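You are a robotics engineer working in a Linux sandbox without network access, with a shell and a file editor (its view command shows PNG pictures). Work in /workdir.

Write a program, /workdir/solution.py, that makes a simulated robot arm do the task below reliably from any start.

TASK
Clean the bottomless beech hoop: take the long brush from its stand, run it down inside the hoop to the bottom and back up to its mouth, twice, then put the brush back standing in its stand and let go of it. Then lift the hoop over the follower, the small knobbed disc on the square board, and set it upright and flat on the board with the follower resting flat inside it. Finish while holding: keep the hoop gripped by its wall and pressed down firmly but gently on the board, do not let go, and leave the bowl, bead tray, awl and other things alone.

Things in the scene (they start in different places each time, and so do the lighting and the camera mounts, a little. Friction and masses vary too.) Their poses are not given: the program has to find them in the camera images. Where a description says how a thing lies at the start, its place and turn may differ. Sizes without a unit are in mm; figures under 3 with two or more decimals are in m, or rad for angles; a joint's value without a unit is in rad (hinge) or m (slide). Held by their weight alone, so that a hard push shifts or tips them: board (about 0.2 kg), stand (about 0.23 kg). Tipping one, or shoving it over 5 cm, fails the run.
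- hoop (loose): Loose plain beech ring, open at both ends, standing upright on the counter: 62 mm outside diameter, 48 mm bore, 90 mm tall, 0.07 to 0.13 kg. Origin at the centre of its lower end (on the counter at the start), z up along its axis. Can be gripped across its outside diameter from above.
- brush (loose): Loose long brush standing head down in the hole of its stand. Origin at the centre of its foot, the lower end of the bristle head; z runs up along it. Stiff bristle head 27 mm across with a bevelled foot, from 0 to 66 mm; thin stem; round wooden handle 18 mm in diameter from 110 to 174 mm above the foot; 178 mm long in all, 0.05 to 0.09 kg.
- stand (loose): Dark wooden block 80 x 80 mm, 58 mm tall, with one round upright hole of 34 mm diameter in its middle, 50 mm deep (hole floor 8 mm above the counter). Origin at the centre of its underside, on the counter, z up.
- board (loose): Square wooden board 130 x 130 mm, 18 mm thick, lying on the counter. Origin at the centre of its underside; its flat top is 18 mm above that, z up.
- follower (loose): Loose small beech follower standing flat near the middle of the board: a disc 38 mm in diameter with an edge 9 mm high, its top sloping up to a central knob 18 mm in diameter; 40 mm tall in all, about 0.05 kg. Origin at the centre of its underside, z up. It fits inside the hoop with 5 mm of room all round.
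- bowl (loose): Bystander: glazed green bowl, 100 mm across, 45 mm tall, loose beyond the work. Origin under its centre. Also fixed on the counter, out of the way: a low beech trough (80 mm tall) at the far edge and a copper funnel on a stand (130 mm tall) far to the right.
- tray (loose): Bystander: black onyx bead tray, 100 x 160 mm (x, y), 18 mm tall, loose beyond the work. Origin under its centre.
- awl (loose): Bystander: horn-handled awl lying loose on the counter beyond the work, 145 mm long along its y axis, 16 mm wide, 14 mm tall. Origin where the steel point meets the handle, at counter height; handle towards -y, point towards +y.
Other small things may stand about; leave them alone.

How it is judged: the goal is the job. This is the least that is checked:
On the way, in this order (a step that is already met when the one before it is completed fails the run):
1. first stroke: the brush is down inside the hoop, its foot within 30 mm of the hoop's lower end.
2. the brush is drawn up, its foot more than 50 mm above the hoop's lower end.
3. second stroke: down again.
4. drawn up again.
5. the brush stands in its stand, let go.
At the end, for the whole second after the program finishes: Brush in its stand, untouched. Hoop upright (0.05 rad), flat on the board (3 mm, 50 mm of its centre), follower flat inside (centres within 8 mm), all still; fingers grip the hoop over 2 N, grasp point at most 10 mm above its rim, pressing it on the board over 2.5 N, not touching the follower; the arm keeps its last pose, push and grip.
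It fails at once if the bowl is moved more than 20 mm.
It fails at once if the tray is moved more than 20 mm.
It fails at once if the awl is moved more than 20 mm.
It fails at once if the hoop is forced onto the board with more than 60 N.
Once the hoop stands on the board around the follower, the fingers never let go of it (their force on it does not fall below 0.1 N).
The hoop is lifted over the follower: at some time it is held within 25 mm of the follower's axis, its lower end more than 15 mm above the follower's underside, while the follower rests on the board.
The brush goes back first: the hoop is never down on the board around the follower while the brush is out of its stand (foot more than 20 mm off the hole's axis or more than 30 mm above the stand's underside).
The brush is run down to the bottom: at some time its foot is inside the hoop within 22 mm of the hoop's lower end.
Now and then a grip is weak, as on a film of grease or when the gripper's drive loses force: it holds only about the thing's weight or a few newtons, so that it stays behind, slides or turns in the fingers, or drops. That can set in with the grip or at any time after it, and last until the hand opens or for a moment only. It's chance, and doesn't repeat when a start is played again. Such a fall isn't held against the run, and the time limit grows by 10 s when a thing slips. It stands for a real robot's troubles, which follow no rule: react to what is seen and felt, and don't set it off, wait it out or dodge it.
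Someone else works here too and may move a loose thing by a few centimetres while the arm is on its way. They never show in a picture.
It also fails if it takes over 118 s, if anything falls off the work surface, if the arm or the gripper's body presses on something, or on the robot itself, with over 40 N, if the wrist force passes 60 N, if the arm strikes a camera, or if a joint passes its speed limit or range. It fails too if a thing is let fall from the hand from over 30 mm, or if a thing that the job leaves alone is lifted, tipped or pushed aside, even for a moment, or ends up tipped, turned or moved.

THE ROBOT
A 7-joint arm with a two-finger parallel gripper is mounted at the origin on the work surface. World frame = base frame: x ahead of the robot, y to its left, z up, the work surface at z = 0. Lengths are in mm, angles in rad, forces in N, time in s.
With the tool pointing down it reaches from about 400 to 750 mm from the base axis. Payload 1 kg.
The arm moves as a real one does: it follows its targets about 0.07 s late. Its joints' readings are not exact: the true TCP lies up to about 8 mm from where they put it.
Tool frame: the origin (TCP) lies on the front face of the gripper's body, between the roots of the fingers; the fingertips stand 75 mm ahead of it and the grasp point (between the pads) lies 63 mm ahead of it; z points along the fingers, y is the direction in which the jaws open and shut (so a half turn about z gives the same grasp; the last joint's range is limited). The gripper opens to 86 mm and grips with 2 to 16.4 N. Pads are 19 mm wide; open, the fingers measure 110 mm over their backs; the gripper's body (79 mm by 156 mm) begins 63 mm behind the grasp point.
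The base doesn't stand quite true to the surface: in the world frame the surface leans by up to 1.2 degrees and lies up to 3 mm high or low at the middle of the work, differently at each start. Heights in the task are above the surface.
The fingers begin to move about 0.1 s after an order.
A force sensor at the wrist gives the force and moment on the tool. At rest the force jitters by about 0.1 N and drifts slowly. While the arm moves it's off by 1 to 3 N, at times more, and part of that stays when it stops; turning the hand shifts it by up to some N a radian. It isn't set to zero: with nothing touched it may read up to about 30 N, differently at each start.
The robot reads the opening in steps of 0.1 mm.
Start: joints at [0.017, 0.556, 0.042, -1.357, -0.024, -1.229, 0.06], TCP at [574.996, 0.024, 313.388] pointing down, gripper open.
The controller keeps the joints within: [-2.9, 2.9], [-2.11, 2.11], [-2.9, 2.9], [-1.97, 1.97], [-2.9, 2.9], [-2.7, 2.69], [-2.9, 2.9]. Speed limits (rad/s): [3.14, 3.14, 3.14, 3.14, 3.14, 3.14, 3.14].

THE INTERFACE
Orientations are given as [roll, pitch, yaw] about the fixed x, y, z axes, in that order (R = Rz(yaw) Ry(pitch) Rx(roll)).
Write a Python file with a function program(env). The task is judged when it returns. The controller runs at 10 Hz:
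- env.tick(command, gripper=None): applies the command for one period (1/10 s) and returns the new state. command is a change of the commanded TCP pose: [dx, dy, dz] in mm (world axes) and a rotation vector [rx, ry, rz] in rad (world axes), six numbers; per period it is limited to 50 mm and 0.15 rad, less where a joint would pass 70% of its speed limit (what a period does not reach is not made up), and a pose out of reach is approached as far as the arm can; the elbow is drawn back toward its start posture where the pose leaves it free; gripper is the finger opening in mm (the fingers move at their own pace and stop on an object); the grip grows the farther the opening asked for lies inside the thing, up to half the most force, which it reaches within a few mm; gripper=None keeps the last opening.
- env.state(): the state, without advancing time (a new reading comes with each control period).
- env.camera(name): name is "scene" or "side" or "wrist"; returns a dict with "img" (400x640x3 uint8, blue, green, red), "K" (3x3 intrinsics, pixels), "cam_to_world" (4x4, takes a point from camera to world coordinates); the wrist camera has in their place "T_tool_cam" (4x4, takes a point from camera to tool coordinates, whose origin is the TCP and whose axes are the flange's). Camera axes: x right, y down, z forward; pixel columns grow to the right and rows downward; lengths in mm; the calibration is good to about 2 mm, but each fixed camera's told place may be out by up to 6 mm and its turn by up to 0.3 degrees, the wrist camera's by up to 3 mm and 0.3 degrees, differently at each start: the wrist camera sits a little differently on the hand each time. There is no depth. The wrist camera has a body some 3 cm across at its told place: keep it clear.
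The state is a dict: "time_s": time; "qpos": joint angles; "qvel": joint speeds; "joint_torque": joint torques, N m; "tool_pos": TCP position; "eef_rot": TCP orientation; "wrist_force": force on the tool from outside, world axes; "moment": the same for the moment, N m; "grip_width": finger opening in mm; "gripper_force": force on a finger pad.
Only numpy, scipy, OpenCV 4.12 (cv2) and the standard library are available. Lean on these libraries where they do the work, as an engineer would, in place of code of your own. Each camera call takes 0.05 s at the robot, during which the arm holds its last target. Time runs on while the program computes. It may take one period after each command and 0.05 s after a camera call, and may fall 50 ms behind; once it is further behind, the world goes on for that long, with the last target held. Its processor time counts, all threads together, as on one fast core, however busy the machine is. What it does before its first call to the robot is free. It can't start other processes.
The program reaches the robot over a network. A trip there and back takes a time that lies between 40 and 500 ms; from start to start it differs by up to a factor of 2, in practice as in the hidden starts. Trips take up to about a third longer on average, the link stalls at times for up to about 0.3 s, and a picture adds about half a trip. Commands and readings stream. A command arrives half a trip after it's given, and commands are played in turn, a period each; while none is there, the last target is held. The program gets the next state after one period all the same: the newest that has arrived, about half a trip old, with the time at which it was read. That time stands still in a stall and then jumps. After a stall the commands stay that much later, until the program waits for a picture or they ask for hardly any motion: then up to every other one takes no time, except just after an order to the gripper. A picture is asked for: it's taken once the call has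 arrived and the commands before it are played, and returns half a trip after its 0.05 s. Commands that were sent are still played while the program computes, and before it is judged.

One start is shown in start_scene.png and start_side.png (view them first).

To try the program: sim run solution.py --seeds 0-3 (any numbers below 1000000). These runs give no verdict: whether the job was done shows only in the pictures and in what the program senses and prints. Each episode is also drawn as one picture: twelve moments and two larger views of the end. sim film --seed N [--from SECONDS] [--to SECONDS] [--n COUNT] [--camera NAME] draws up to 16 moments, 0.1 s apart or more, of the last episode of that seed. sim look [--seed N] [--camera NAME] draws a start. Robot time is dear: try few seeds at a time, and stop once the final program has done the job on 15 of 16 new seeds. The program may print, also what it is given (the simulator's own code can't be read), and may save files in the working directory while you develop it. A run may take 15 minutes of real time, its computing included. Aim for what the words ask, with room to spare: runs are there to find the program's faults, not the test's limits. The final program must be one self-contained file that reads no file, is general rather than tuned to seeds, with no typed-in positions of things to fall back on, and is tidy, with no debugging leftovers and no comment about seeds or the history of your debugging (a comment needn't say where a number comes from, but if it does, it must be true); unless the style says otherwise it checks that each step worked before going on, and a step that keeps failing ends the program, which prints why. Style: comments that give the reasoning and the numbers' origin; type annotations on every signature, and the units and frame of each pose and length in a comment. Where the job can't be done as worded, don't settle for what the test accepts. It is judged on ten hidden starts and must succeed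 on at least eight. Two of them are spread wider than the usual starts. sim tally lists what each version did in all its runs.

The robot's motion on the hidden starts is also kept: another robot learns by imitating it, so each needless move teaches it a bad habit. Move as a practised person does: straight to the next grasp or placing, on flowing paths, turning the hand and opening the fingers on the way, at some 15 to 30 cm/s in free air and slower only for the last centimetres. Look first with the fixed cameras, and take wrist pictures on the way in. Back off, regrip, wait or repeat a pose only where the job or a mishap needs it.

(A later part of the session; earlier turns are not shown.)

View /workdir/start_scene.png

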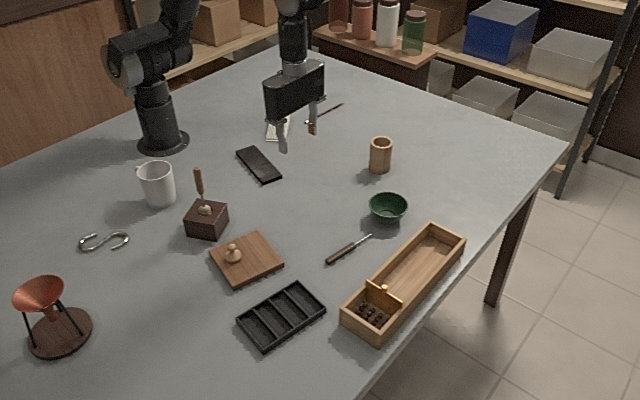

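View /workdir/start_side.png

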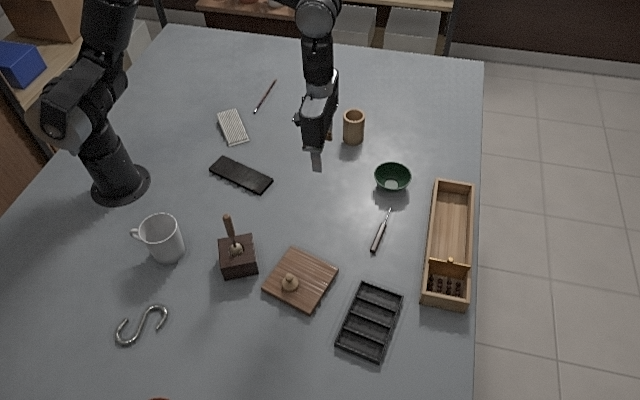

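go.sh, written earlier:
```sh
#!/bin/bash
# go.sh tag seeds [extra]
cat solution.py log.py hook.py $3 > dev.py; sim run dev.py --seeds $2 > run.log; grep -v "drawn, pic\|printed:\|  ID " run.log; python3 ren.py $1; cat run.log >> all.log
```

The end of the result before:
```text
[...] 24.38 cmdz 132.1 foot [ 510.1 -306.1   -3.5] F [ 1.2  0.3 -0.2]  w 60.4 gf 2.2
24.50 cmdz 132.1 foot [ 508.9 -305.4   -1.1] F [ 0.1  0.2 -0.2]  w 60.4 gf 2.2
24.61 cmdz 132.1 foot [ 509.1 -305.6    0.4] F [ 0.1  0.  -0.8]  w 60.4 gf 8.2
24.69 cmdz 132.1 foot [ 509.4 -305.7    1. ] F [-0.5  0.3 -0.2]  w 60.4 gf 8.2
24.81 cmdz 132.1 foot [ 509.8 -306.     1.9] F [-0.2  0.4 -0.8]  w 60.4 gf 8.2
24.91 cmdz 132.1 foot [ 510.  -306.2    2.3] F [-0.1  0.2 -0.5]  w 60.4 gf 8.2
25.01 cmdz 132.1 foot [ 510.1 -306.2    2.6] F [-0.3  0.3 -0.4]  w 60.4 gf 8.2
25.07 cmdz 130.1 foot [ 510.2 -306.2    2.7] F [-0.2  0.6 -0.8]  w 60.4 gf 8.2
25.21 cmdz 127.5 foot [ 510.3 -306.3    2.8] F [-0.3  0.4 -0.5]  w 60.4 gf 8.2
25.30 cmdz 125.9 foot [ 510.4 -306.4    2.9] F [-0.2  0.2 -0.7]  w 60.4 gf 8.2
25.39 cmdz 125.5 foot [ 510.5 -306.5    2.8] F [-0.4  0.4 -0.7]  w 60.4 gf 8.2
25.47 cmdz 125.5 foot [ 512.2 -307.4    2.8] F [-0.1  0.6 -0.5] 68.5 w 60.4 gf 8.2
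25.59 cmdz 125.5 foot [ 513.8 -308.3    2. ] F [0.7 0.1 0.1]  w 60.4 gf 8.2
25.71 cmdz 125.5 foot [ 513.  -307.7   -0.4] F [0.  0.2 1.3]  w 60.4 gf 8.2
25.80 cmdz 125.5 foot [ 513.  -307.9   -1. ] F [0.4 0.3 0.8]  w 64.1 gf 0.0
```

```bash
cd /workdir && cat -n solution.py | sed -n 1,560p
```

```bash
cd /workdir && cat -n solution.py | sed -n 560,1120p
```

```bash
cd /workdir && cat t11.py go.sh ed.py hook.py log.py inj0.py; ls
```

```text
     1	"""Brush out the hoop, put the brush back, and press the hoop onto the board round the follower.
     2	
     3	Things are found by matching their known outlines to the edges in a picture: roughly with the
     4	fixed cameras, then exactly with one wrist picture just before each grasp or placing. That picture
     5	shows both the thing in the hand and the place it goes to, so the errors of the joint readings and
     6	of the camera mount cancel, and a thing that was moved or has slid in the fingers is noticed.
     7	
     8	Units: mm, rad, N, s. A pose is a 4x4 matrix that takes a thing's own frame (as in the task text,
     9	z along its axis) to the world frame, unless its comment names another frame. "World" is the base
    10	frame as the joint readings give it.
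    11	"""
    12	from __future__ import annotations
    13	
    14	from copy import copy
    15	from dataclasses import dataclass
    16	from functools import cached_property
    17	from itertools import combinations, product
    18	from typing import Any, Callable, Iterable, Sequence
    19	
    20	import cv2
    21	import numpy as np
    22	from scipy.optimize import least_squares
    23	from scipy.spatial.transform import Rotation
    24	
    25	cv2.setNumThreads(1)  # All threads' time counts, so more of them gain nothing.
    26	
    27	Array = np.ndarray
    28	Vector = Sequence[float] | Array
    29	Route = list[tuple[Array, float]]  # Waypoints: (world position in mm, mm/s on the way to it).
    30	
    31	# ---- The robot (task text unless noted) --------------------------------------------------------
    32	PERIOD = 0.1                                    # s per command
    33	Z = np.array([0.0, 0.0, 1.0])
    34	DOWN = np.diag([1.0, -1.0, -1.0])               # Tool to world: fingers down, jaws along y.
    35	START_TCP = np.array([574.996, 0.024, 313.388])  # mm, world: the controller's first target
    36	GRASP_POINT = np.array([0.0, 0.0, 63.0])        # mm, tool frame
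    37	FINGERTIP = 12.0                                # mm ahead of the grasp point
    38	OPEN = 86.0                                     # mm between the pads
    39	FIRM = 7.9         # N on a pad. A sound grip reads 8.1 to 8.2 N; slipping ones can read less.
    40	STIFFNESS = 4.0    # N/mm, about what the arm showed when pressed on the board
    41	# The arm's links, fitted to its joint and tool readings (small sideways offsets left out).
    42	SHOULDER = np.array([0.0, 0.0, 282.0])  # mm, world
    43	UPPER_ARM, FOREARM = 453.0, 352.0       # mm
    44	WRIST = np.array([0.0, 0.0, -234.0])    # mm, tool frame
    45	# What must stay clear of things besides the fingers, as (least, greatest) corners in the tool frame
    46	# (mm): the gripper's body, the wrist behind it (a guess from pictures), and the wrist camera.
    47	BULK = np.array([[(-40, -78, -110), (40, 78, 0)], [(-55, -55, -300), (55, 55, -110)],
    48	                 [(60, -36, -88), (98, 0, -50)]], float)
    49	
    50	# ---- Pace --------------------------------------------------------------------------------------
    51	TRAVEL, NEAR, CAREFUL = 270.0, 150.0, 45.0  # mm/s: free air, along a thing, into a close fit
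    52	# mm/s^2 on TRAVEL legs and on slower ones. At the higher rate the joints lag unevenly and the
    53	# brush's foot swings 6 mm aside, more than the 3.5 mm it has in the stand.
    54	BRISK, GENTLE = 700.0, 330.0
    55	TURN_RATE = 0.7                             # rad/s on average; the peak is 1.5 times that
    56	HEADROOM = 26.0   # mm over a thing not yet seen from close: its height may be 15 mm out
    57	BUMP = 6.0        # N: twice the force sensor's error in motion, so a real contact
    58	PRESS = 6.5       # N at the wrist, at least: 2.5 asked for, 1.3 hoop's weight, the rest margin
    59	TRIES = 3         # For one step
    60	MISHAPS = 6       # For the whole job
    61	LAST_START = 95.0  # s: a fresh attempt begun later would not end within the 118 s
    62	
    63	
    64	class Mishap(Exception):
    65	    """A step went wrong with the hand empty: look round again and take up the job from there."""
    66	
    67	
    68	class GiveUp(Exception):
    69	    """A step keeps failing."""
    70	
    71	
    72	# ================================================================================================
    73	# Geometry
    74	# ================================================================================================
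    75	def turn(rotvec: Vector) -> Array:
    76	    """Rotation matrix of a rotation vector (rad)."""
    77	    return cv2.Rodrigues(np.array(rotvec, float))[0]
    78	
    79	
    80	def rotvec_of(rotation: Array) -> Array:
    81	    """Rotation vector (rad) of a rotation matrix."""
    82	    return Rotation.from_matrix(rotation).as_rotvec()
    83	
    84	
    85	def swing(start: Array, end: Array) -> Array:
    86	    """The least rotation that takes one direction to another."""
    87	    return Rotation.align_vectors(end, start)[0].as_matrix()
    88	
    89	
    90	def pose_of(position: Vector, rotation: Array = np.eye(3)) -> Array:
    91	    """Pose from a position (mm) and a rotation matrix, both in the same frame."""
    92	    pose = np.eye(4)
    93	    pose[:3, :3], pose[:3, 3] = rotation, position
    94	    return pose
    95	
    96	
    97	def apply(pose: Array, points: Vector) -> Array:
    98	    """Take a point or rows of points (mm) from a pose's own frame to its parent frame."""
    99	    return np.asarray(points, float) @ pose[:3, :3].T + pose[:3, 3]
   100	
   101	
   102	def apart(a: Array, b: Array) -> float:
   103	    """Horizontal distance (mm) between two world points."""
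   104	    return float(np.linalg.norm(a[:2] - b[:2]))
   105	
   106	
   107	def lattice(xs: Vector, ys: Vector, zs: Vector = (0.0,)) -> Array:
   108	    """Every combination of the coordinates (mm) as rows: a box's corners, or a search grid."""
   109	    return np.stack(np.meshgrid(xs, ys, zs), -1).reshape(-1, 3).astype(float)
   110	
   111	
   112	def around(reach: float, step: float, heights: Vector = (0.0,)) -> Array:
   113	    """Shifts (mm, world axes) that cover a square of +-reach at each of the heights."""
   114	    line = np.arange(-reach, reach + step / 2, step)
   115	    return lattice(line, line, heights)
   116	
   117	
   118	def turned(*profile: tuple[float, float]) -> Array:
   119	    """Points on a lathe-turned shape about z, from its (radius, height) pairs in mm."""
   120	    angle = np.linspace(0, 2 * np.pi, 40, endpoint=False)
   121	    return np.vstack([np.c_[r * np.cos(angle), r * np.sin(angle), np.full_like(angle, z)]
   122	                      for r, z in profile])
   123	
   124	
   125	def yawed(position: Array, count: int, span: float, base: Array = np.eye(3)) -> list[Array]:
   126	    """Poses at one world position: `base` turned about the vertical in steps over `span` rad."""
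   127	    return [pose_of(position, turn(Z * span * i / count) @ base) for i in range(count)]
   128	
   129	
   130	def leaning(foot: Array, most: float, step: float) -> list[Array]:
   131	    """Poses of a thing that stands at `foot` (world) and leans up to `most` rad any way."""
   132	    return [pose_of(foot, turn(lean)) for lean in around(most, step)
   133	            if np.linalg.norm(lean) < most + 1e-6]
   134	
   135	
   136	# ================================================================================================
   137	# What the things look like
   138	# ================================================================================================
   139	# How a part differs from what lies round it: no known way, redder, paler, or darker and redder.
   140	PLAIN, WARM, PALE, DARK = range(4)
   141	# The same as weights on the colour channels of View (brightness, redness, yellowness).
   142	CONTRAST = np.array([[0, 0, 0], [0, 1, 0], [1, -1, 2], [-0.25, 1, 0]], np.float32)
   143	
   144	
   145	@dataclass(frozen=True, eq=False)
   146	class Part:
   147	    """A convex piece of a thing, or (not solid) a flat loop of edges on its surface."""
   148	    points: Array  # mm, in the thing's frame
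   149	    look: int = PLAIN
   150	    solid: bool = True
   151	
   152	
   153	@dataclass(frozen=True, eq=False)
   154	class Thing:
   155	    """A thing's outline and how it is held. Lengths in mm, heights along its own z."""
   156	    name: str
   157	    parts: tuple[Part, ...]
   158	    height: float
   159	    grip_height: float = 0.0  # Where the grasp point goes
   160	    grip_width: float = 0.0
   161	    square: bool = False      # Whether its turn about z shows
   162	
   163	    def solids(self, pose: Array) -> list[Array]:
   164	        """The solid parts' points (mm, world) with the thing at `pose`."""
   165	        return [apply(pose, part.points) for part in self.parts if part.solid]
   166	
   167	
   168	# Main sizes are the task text's. The tapers, and the fractions of a millimetre by which things show
   169	# smaller or larger than that, are fitted to wrist pictures: 1 % in size is 3 mm in distance.
   170	HOOP = Thing("hoop", (Part(turned((30.4, 0), (30.2, 90)), WARM),
   171	                      Part(turned((30.2, 90)), solid=False),
   172	                      Part(turned((23.6, 90)), solid=False)),
   173	             height=90, grip_height=66, grip_width=61.5)
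   174	STAND = Thing("stand", (Part(lattice((-40, 40), (-40, 40), (0, 58)), DARK),
   175	                        Part(lattice((-40, 40), (-40, 40), (58,)), solid=False),
   176	                        Part(turned((17, 58)), solid=False)), height=58, square=True)
   177	BOARD = Thing("board", (Part(lattice((-64.2, 64.2), (-64.2, 64.2), (0, 18)), WARM),
   178	                        Part(lattice((-64.2, 64.2), (-64.2, 64.2), (18,)), solid=False)),
   179	              height=18, square=True)
   180	FOLLOWER = Thing("follower", (Part(turned((19, 0), (19, 9), (6, 19)), PALE),
   181	                              Part(turned((6, 28), (9, 32), (9, 36), (6, 40)), PALE)), height=40)
   182	STEM_AND_HANDLE = (Part(turned((3.3, 66), (3.3, 100))),
   183	                   Part(turned((3.5, 100), (8.85, 111), (8.85, 172), (6, 178)), WARM),
   184	                   Part(turned((6, 178)), solid=False))
   185	# Held low on the handle, so that it has far to slide before it drops; its top then stays 17 mm
   186	# short of the gripper's body.
   187	BRUSH = Thing("brush", (Part(turned((10.3, 0), (13.8, 7), (13.8, 56), (4.5, 66))),
   188	                        *STEM_AND_HANDLE), height=178, grip_height=132, grip_width=18)
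   189	# What shows of the brush when its head is sunk in the stand or the hoop.
   190	BRUSH_TOP = Thing("brush", (Part(turned((13.8, 50), (13.8, 56), (4.5, 66))), *STEM_AND_HANDLE),
   191	                  height=178)
   192	HANDLE = Thing("brush", STEM_AND_HANDLE[1:2], height=178)  # All that shows from far in the hoop
   193	HOLE_FLOOR = 8.0  # mm above the stand's underside
   194	
   195	
   196	# ================================================================================================
   197	# Seeing
   198	# ================================================================================================
   199	class View:
   200	    """One picture with its camera's pose."""
   201	
   202	    def __init__(self, image: Array, intrinsics: Array, pose: Array) -> None:
   203	        self.eye = pose[:3, 3]                                  # mm, world
   204	        self.focal = intrinsics[0, 0]                           # Pixels
   205	        self.projection = intrinsics @ np.linalg.inv(pose)[:3]  # World (mm) to pixels
   206	        # The grey counter fills most of the middle of every picture, so it gives the white balance
   207	        # and the exposure. The channels become brightness, redness and yellowness.
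   208	        grey = np.median(image[100:300:4, 40:480:4].reshape(-1, 3), axis=0)
   209	        grey = 0.5 * grey + 0.5 * grey.mean()
   210	        mix = np.array([[0.11, 0.59, 0.30], [-1, -1, 2], [-1.5, 1.5, 0]]) * (110 / grey)
   211	        self.colour = cv2.transform(image.astype(np.float32), mix)
   212	        self.hidden = np.zeros(image.shape[:2], np.uint8)
   213	
   214	    def project(self, points: Array) -> Array:
   215	        """Pixels of world points (mm)."""
   216	        h = points @ self.projection[:, :3].T + self.projection[:, 3]
   217	        return h[:, :2] / np.maximum(h[:, 2:], 1.0)
   218	
   219	    def hide(self, solids: Iterable[Array]) -> None:
   220	        """Mark what lies behind these convex solids (mm, world), with a few pixels to spare."""
   221	        for solid in solids:
   222	            hull = cv2.convexHull(np.clip(self.project(solid), -5000, 5000).astype(np.int32))
   223	            cv2.fillConvexPoly(self.hidden, hull, 1)
   224	            cv2.polylines(self.hidden, [hull], True, 1, 5)
   225	
   226	    def sees(self, pixels: Array) -> Array:
   227	        """Which pixels lie in the picture and are not hidden."""
   228	        u, v = np.round(pixels).astype(int).T
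   229	        rows, columns = self.hidden.shape
   230	        inside = (u > 2) & (v > 2) & (u < columns - 3) & (v < rows - 3)
   231	        return inside & (self.hidden[v.clip(0, rows - 1), u.clip(0, columns - 1)] == 0)
   232	
   233	    def forget_hidden(self) -> None:
   234	        """Keep searches from matching the edges of whatever hides things."""
   235	        for edge_map in self.edge_maps:
   236	            edge_map[self.hidden > 0] = 0
   237	
   238	    def since(self, earlier: View) -> View:
   239	        """This view without the edges that an earlier one from the same camera had too."""
   240	        changed = copy(self)
   241	        changed.edge_maps = [now - then for now, then in zip(self.edge_maps, earlier.edge_maps)]
   242	        return changed
   243	
   244	    @cached_property
   245	    def edge_maps(self) -> list[Array]:
   246	        """Per look, four channels: the edge direction (as a doubled angle, so without its sign)
   247	        and the direction in which that look grows. Both level off at a few grey levels per pixel,
   248	        so that a faint edge counts as much as one in glare."""
   249	        smooth = cv2.GaussianBlur(self.colour, (0, 0), 1.0)
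   250	        gx, gy = (cv2.Sobel(smooth, -1, dx, 1 - dx, scale=1 / 8) for dx in (1, 0))
   251	        xx, xy, yy = (cv2.transform(a * b, np.ones((1, 3)))
   252	                      for a, b in ((gx, gx), (gx, gy), (gy, gy)))
   253	        floor = 2.5 ** 2
   254	        direction = [(xx - yy) / (xx + yy + floor), 2 * xy / (xx + yy + floor)]
   255	        maps = []
   256	        for weights in CONTRAST:
   257	            wx, wy = cv2.transform(gx, weights[None]), cv2.transform(gy, weights[None])
   258	            size = np.sqrt(wx * wx + wy * wy + floor)
   259	            maps.append(cv2.merge(direction + [wx / size, wy / size]))
   260	        return maps
   261	
   262	
< truncated lines 263-312 >
... 312	    for look in np.unique(looks):
   313	        u, v, depth = (moved[:, k, None] + base[looks == look, k] for k in range(3))
   314	        sampled = cv2.remap(view.edge_maps[look], u / depth, v / depth, cv2.INTER_NEAREST)
   315	        total += sampled.reshape(len(shifts), -1) @ wanted[looks == look].ravel()
   316	    return total / (len(points) + np.count_nonzero(looks))
   317	
   318	
   319	def search(thing: Thing, poses: Iterable[Array], shifts: Array, views: Sequence[View],
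   320	           count: int = 60) -> tuple[float, Array]:
   321	    """The best match score and its pose, over all the poses and shifts (mm, world axes)."""
   322	    results = []
   323	    for pose in poses:
   324	        scores = np.mean([match(thing, pose, shifts, view, count) for view in views], axis=0)
   325	        results.append((float(scores.max()), pose_of(shifts[scores.argmax()]) @ pose))
   326	    return max(results, key=lambda result: result[0])
   327	
   328	
   329	def nearest_edges(view: View, pixels: Array, normals: Array, looks: Array,
   330	                  reach: float) -> tuple[Array, Array]:
   331	    """The likeliest edge within `reach` pixels along each normal, and a weight (0 to 1) for it."""
   332	    offsets = np.arange(-reach - 1, reach + 1.01, 0.5)
   333	    samples = (pixels[:, None] + offsets[:, None] * normals[:, None]).astype(np.float32)
   334	    profile = cv2.remap(view.colour, samples, None, cv2.INTER_LINEAR,
   335	                        borderMode=cv2.BORDER_REPLICATE)
   336	    step = profile[:, :-2] - profile[:, 2:]  # Inside less outside, across one pixel
   337	    size = np.linalg.norm(step, axis=2)
   338	    # An edge with the wrong colours on its two sides is likelier a shadow or the wood's grain.
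   339	    trust = np.clip(np.einsum("nsc,nc->ns", step, CONTRAST[looks]) / 3, 0.2, 1)
   340	    trust[looks == PLAIN] = 1
   341	    before, here, after = size[:, :-2], size[:, 1:-1], size[:, 2:]
   342	    strength = here * trust[:, 1:-1] * ((here >= before) & (here > after))
   343	    offsets = offsets[2:-2]
   344	    best = (np.arange(len(pixels)),
   345	            (np.sqrt(strength) * np.exp(-0.5 * (offsets / reach) ** 2)).argmax(1))
   346	    a, b, c = before[best], here[best], after[best]
   347	    peak = offsets[best[1]] + 0.25 * np.clip((a - c) / np.minimum(a - 2 * b + c, -1e-6), -1, 1)
   348	    return pixels + peak[:, None] * normals, np.clip((strength[best] - 2) / 8, 0, 1)
   349	
   350	
   351	def refine(thing: Thing, guess: Array, view: View, height_doubt: float,
   352	           tilt_doubt: float) -> tuple[float, Array]:
   353	    """Fit the outline to the edges to a fraction of a pixel, starting from the pose `guess`.
   354	
   355	    The doubts (mm, rad) say how far the guess's height and tilt may be off. Returns the share of
   356	    the visible outline that lies on an edge, and the pose.
   357	    """
   358	    spin_doubt = 0.3 if thing.square else tilt_doubt
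   359	    doubt = np.array([20, 20, height_doubt, tilt_doubt, tilt_doubt, spin_doubt])
   360	    pivot = Z * thing.height * 0.7  # Tilts turn about the part that shows best.
   361	    centre = apply(guess, pivot)
   362	
   363	    def pose_at(x: Array) -> Array:
   364	        rotation = turn(x[3:] * doubt[3:]) @ guess[:3, :3]
   365	        return pose_of(centre + x[:3] * doubt[:3] - rotation @ pivot, rotation)
   366	
   367	    def misfit(x: Array) -> Array:
   368	        return ((view.project(apply(pose_at(x), points)) - edges) * normals).sum(1)  # Pixels
   369	
   370	    def residuals(x: Array) -> Array:
   371	        error = misfit(x) * 4 / reach  # Cauchy loss on the edges, plain squares on the guess
   372	        return np.r_[np.sign(error) * np.sqrt(weights * np.log1p(error ** 2)), x]
   373	
   374	    change = np.zeros(6)
   375	    for reach in (6, 4, 3, 2):
   376	        points, normals, looks = outline(thing, pose_at(change), view, 160)
   377	        pixels = view.project(apply(pose_at(change), points))
   378	        seen = view.sees(pixels)
   379	        if seen.mean() < 0.25:
   380	            return 0.0, guess
   381	        points, normals = points[seen], normals[seen]
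   382	        edges, weights = nearest_edges(view, pixels[seen], normals, looks[seen], reach)
   383	        change = least_squares(residuals, change, method="lm", ftol=1e-3, max_nfev=60).x
   384	    # The round things are faceted, by about 0.6 mm; from close by that is several pixels.
   385	    tolerance = max(1.2, 0.6 * view.focal / np.linalg.norm(centre - view.eye))
   386	    on_edge = (np.abs(misfit(change)) < tolerance) * np.minimum(2 * weights, 1)
   387	    return float(on_edge.mean()), pose_at(change)
   388	
   389	
   390	def find(thing: Thing, poses: Sequence[Array], places: Array,
   391	         views: Sequence[View]) -> tuple[float, Array]:
   392	    """Find a thing with the fixed cameras, among `poses` shifted to any of `places` (mm, world).
   393	
   394	    Each camera proposes a place; the one that all of them like best wins. Each is allowed its own
   395	    shift of 12 mm, as their mounts and the counter's height are not exactly known.
   396	    """
   397	    results = []
   398	    for view in views:
   399	        _, proposal = search(thing, poses, places, [view], 36)
   400	        checks = [search(thing, [proposal], around(12, 2), [other]) for other in views]
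   401	        scores = np.array([max(score, 1e-3) for score, _ in checks])
   402	        # A camera that the arm blocks scores low, and must count for little.
   403	        weights = scores ** 4 / np.sum(scores ** 4)
   404	        position = weights @ np.array([pose[:3, 3] for _, pose in checks])
   405	        results.append((float(scores.max() + scores.mean()) / 2,
   406	                        pose_of(position, proposal[:3, :3])))
   407	    return max(results, key=lambda result: result[0])
   408	
   409	
   410	# ================================================================================================
   411	# Moving and feeling
   412	# ================================================================================================
   413	def timed_path(start: Array, route: Route, blend: float, least_time: float) -> Array:
   414	    """Positions (mm, world), one per period, along the route from rest to rest.
   415	
   416	    Corners are rounded from `blend` mm before them; each leg has its limits on speed and on
   417	    acceleration, along the path and across it.
   418	    """
   419	    corners = np.array([start] + [point for point, _ in route])
   420	    legs = np.linalg.norm(np.diff(corners, axis=0), axis=1) + 1e-3
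   421	    arc = np.r_[0, np.cumsum(legs)]
   422	    along = np.linspace(0, arc[-1], int(2 * arc[-1]) + 3)
   423	    path = np.stack([np.interp(along, arc, column) for column in corners.T], 1)
   424	    headings = np.diff(corners, axis=0) / legs[:, None]
   425	    bends = [i for i in range(1, len(legs)) if np.dot(headings[i - 1], headings[i]) < 0.99999]
   426	    room = np.diff(arc[[0, *bends, -1]])
   427	    room[1:-1] /= 2  # A stretch between two corners serves both.
   428	    for k, i in enumerate(bends):
   429	        radius = min(blend, room[k], room[k + 1])
   430	        rounded = np.abs(along - arc[i]) < radius
   431	        u = (along[rounded, None] - arc[i]) / (2 * radius) + 0.5
   432	        ends = [[np.interp(arc[i] + run, arc, column) for column in corners.T]
   433	                for run in (-radius, radius)]
   434	        path[rounded] = (1 - u) ** 2 * ends[0] + 2 * u * (1 - u) * corners[i] + u ** 2 * ends[1]
   435	    steps = np.diff(path, axis=0)
   436	    lengths = np.linalg.norm(steps, axis=1) + 1e-6
   437	    curvature = np.linalg.norm(np.diff(steps / lengths[:, None], axis=0), axis=1) / lengths[1:]
   438	    limits = np.array([speed for _, speed in route])[np.searchsorted(arc, along[1:-1]) - 1]
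   439	    rates = np.where(limits < TRAVEL, GENTLE, BRISK)
   440	    squared = np.r_[0, np.minimum(limits ** 2, rates / (curvature + 1e-9)), 0]
   441	    gain = np.r_[0, np.cumsum(2 * np.r_[rates[0], rates] * lengths)]  # v^2 changes by 2 a s.
   442	    speeds = np.sqrt(np.minimum(np.minimum.accumulate(squared - gain) + gain,
   443	                                np.minimum.accumulate((squared + gain)[::-1])[::-1] - gain).clip(0))
   444	    times = np.r_[0, np.cumsum(2 * lengths / (speeds[1:] + speeds[:-1] + 1e-6))]
   445	    ticks = np.linspace(0, times[-1], int(np.ceil(max(times[-1], least_time) / PERIOD)) + 1)
   446	    samples = np.stack([np.interp(ticks, times, column) for column in path.T], 1)
   447	    # A short smoothing takes the jolt out of starts and stops, so the arm is still for a picture.
   448	    padded = np.pad(samples, ((1, 2), (0, 0)), mode="edge")
   449	    return (padded[:-2] + 2 * padded[1:-1] + padded[2:]) / 4
   450	
   451	
   452	class Arm:
   453	    """The arm, the gripper and the cameras."""
   454	
   455	    def __init__(self, env: Any) -> None:
   456	        self.env = env
   457	        self.state = env.state()
   458	        self.target = pose_of(START_TCP, DOWN)  # Commanded tool pose
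   459	        self.zero = np.array(self.state["wrist_force"])  # N, world: the reading without contact
   460	        self.holding: Thing | None = None
   461	        self.weak = False  # Whether the grip has given way since the fingers last closed
   462	
   463	    @property
   464	    def tool(self) -> Array:
   465	        """The tool's pose by the newest joint readings."""
   466	        return pose_of(self.state["tool_pos"],
   467	                       Rotation.from_euler("xyz", self.state["eef_rot"]).as_matrix())
   468	
   469	    @property
   470	    def push(self) -> float:
   471	        """Upward contact force on the hand (N)."""
   472	        return float(self.state["wrist_force"][2] - self.zero[2])
   473	
   474	    def lost(self) -> bool:
   475	        """Whether the fingers have closed past the thing they should be holding."""
   476	        return self.holding is not None and self.state["grip_width"] < self.holding.grip_width - 3
   477	
   478	    def upset(self) -> bool:
   479	        """Whether the hand has run into something or lost its load."""
   480	        return self.lost() or np.linalg.norm(self.state["wrist_force"] - self.zero) > BUMP
   481	
   482	    def step(self, target: Array, opening: float | None = None) -> None:
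   483	        """Command a tool pose, and perhaps an opening (mm), for one period."""
   484	        change = np.r_[target[:3, 3] - self.target[:3, 3],
   485	                       rotvec_of(target[:3, :3] @ self.target[:3, :3].T)]
   486	        self.state = self.env.tick(change, opening)
   487	        self.target = target
   488	        self.weak |= self.holding is not None and self.state["gripper_force"] < FIRM
   489	
   490	    def hold_until(self, done: Callable[[], bool], opening: float | None = None) -> bool:
   491	        """Stay put until `done`, for at most 2 s (the slowest link and the fingers' full stroke)."""
   492	        for tick in range(20):
   493	            self.step(self.target, opening if tick == 0 else None)
   494	            if done():
   495	                return True
   496	        return False
   497	
   498	    def settle(self) -> None:
   499	        """Wait for readings from after the last motion; they come up to half a second late."""
   500	        recent: list[tuple[float, Array]] = []
   501	
   502	        def still() -> bool:
   503	            recent.append((self.state["time_s"], self.tool[:3, 3]))
   504	            return (len(recent) > 4 and recent[-1][0] > recent[-3][0]
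   505	                    and np.linalg.norm(recent[-1][1] - recent[-3][1]) < 1)
   506	
   507	        self.hold_until(still)
   508	
   509	    def move(self, route: Route, point: Vector = GRASP_POINT, rotation: Array | None = None,
   510	             blend: float = 30.0, opening: float | None = None,
   511	             stop: Callable[[], bool] | None = None) -> bool:
   512	        """Lead `point` (mm, tool frame) along the route while the tool turns to `rotation`.
   513	
   514	        Returns False, having braked, if `stop` came true on the way.
   515	        """
   516	        first = self.target[:3, :3]
   517	        twist = np.zeros(3) if rotation is None else rotvec_of(rotation @ first.T)
   518	        path = timed_path(apply(self.target, point), route, blend,
   519	                          np.linalg.norm(twist) / TURN_RATE)[1:]
   520	        for tick, position in enumerate(path):
   521	            u = min((tick + 1) / max(len(path) - 1, 1), 1.0)
   522	            now = turn(twist * u * u * (3 - 2 * u)) @ first
   523	            before = self.target[:3, 3]
   524	            self.step(pose_of(position - now @ point, now), opening if tick == 0 else None)
   525	            if stop is not None and stop():
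   526	                if self.push > BUMP:  # The target has run on into the obstacle: take that back.
   527	                    back = np.clip(self.tool[:3, 3] - self.target[:3, 3], -28, 28)  # < 50 mm long
   528	                    self.step(pose_of(back) @ self.target)
   529	                else:                 # Ease off rather than jolt the load.
   530	                    self.step(pose_of(0.4 * (self.target[:3, 3] - before)) @ self.target)
   531	                return False
   532	        return True
   533	
   534	    def sync(self) -> bool:
   535	        """At rest: whether the controller fell short of the target. If so, adopt where it is."""
   536	        tool = self.tool
   537	        short = (np.linalg.norm(tool[:3, 3] - self.target[:3, 3]) > 6
   538	                 or np.linalg.norm(rotvec_of(tool[:3, :3] @ self.target[:3, :3].T)) > 0.03)
   539	        if short:
   540	            self.target = tool
   541	        return bool(short)
   542	
   543	    def lean(self, force: float, depth: float, ticks: int = 1) -> bool:
   544	        """Sink until the hand has pressed with at least `force` (N) for so many ticks; False if
   545	        `depth` (mm) is used up first or the load is lost.
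   546	
   547	        The target is kept a spring's length below the *measured* height. However late the readings
   548	        are, the force then cannot overshoot by much: in free air the hand sinks at some mm/s, and
   549	        on contact it rests on that spring, which is lengthened while the force falls short.
   550	        """
   551	        spring, steady = force / STIFFNESS, 0
   552	        lowest = self.target[2, 3] - depth
   553	        for _ in range(200):
   554	            steady = steady + 1 if self.push >= force else 0
   555	            if steady >= ticks:
   556	                return True
   557	            if self.lost() or self.target[2, 3] < lowest:
   558	                return False
   559	            if 1 < self.push < force:
   560	                spring = min(spring + 0.1, 4.0)
```

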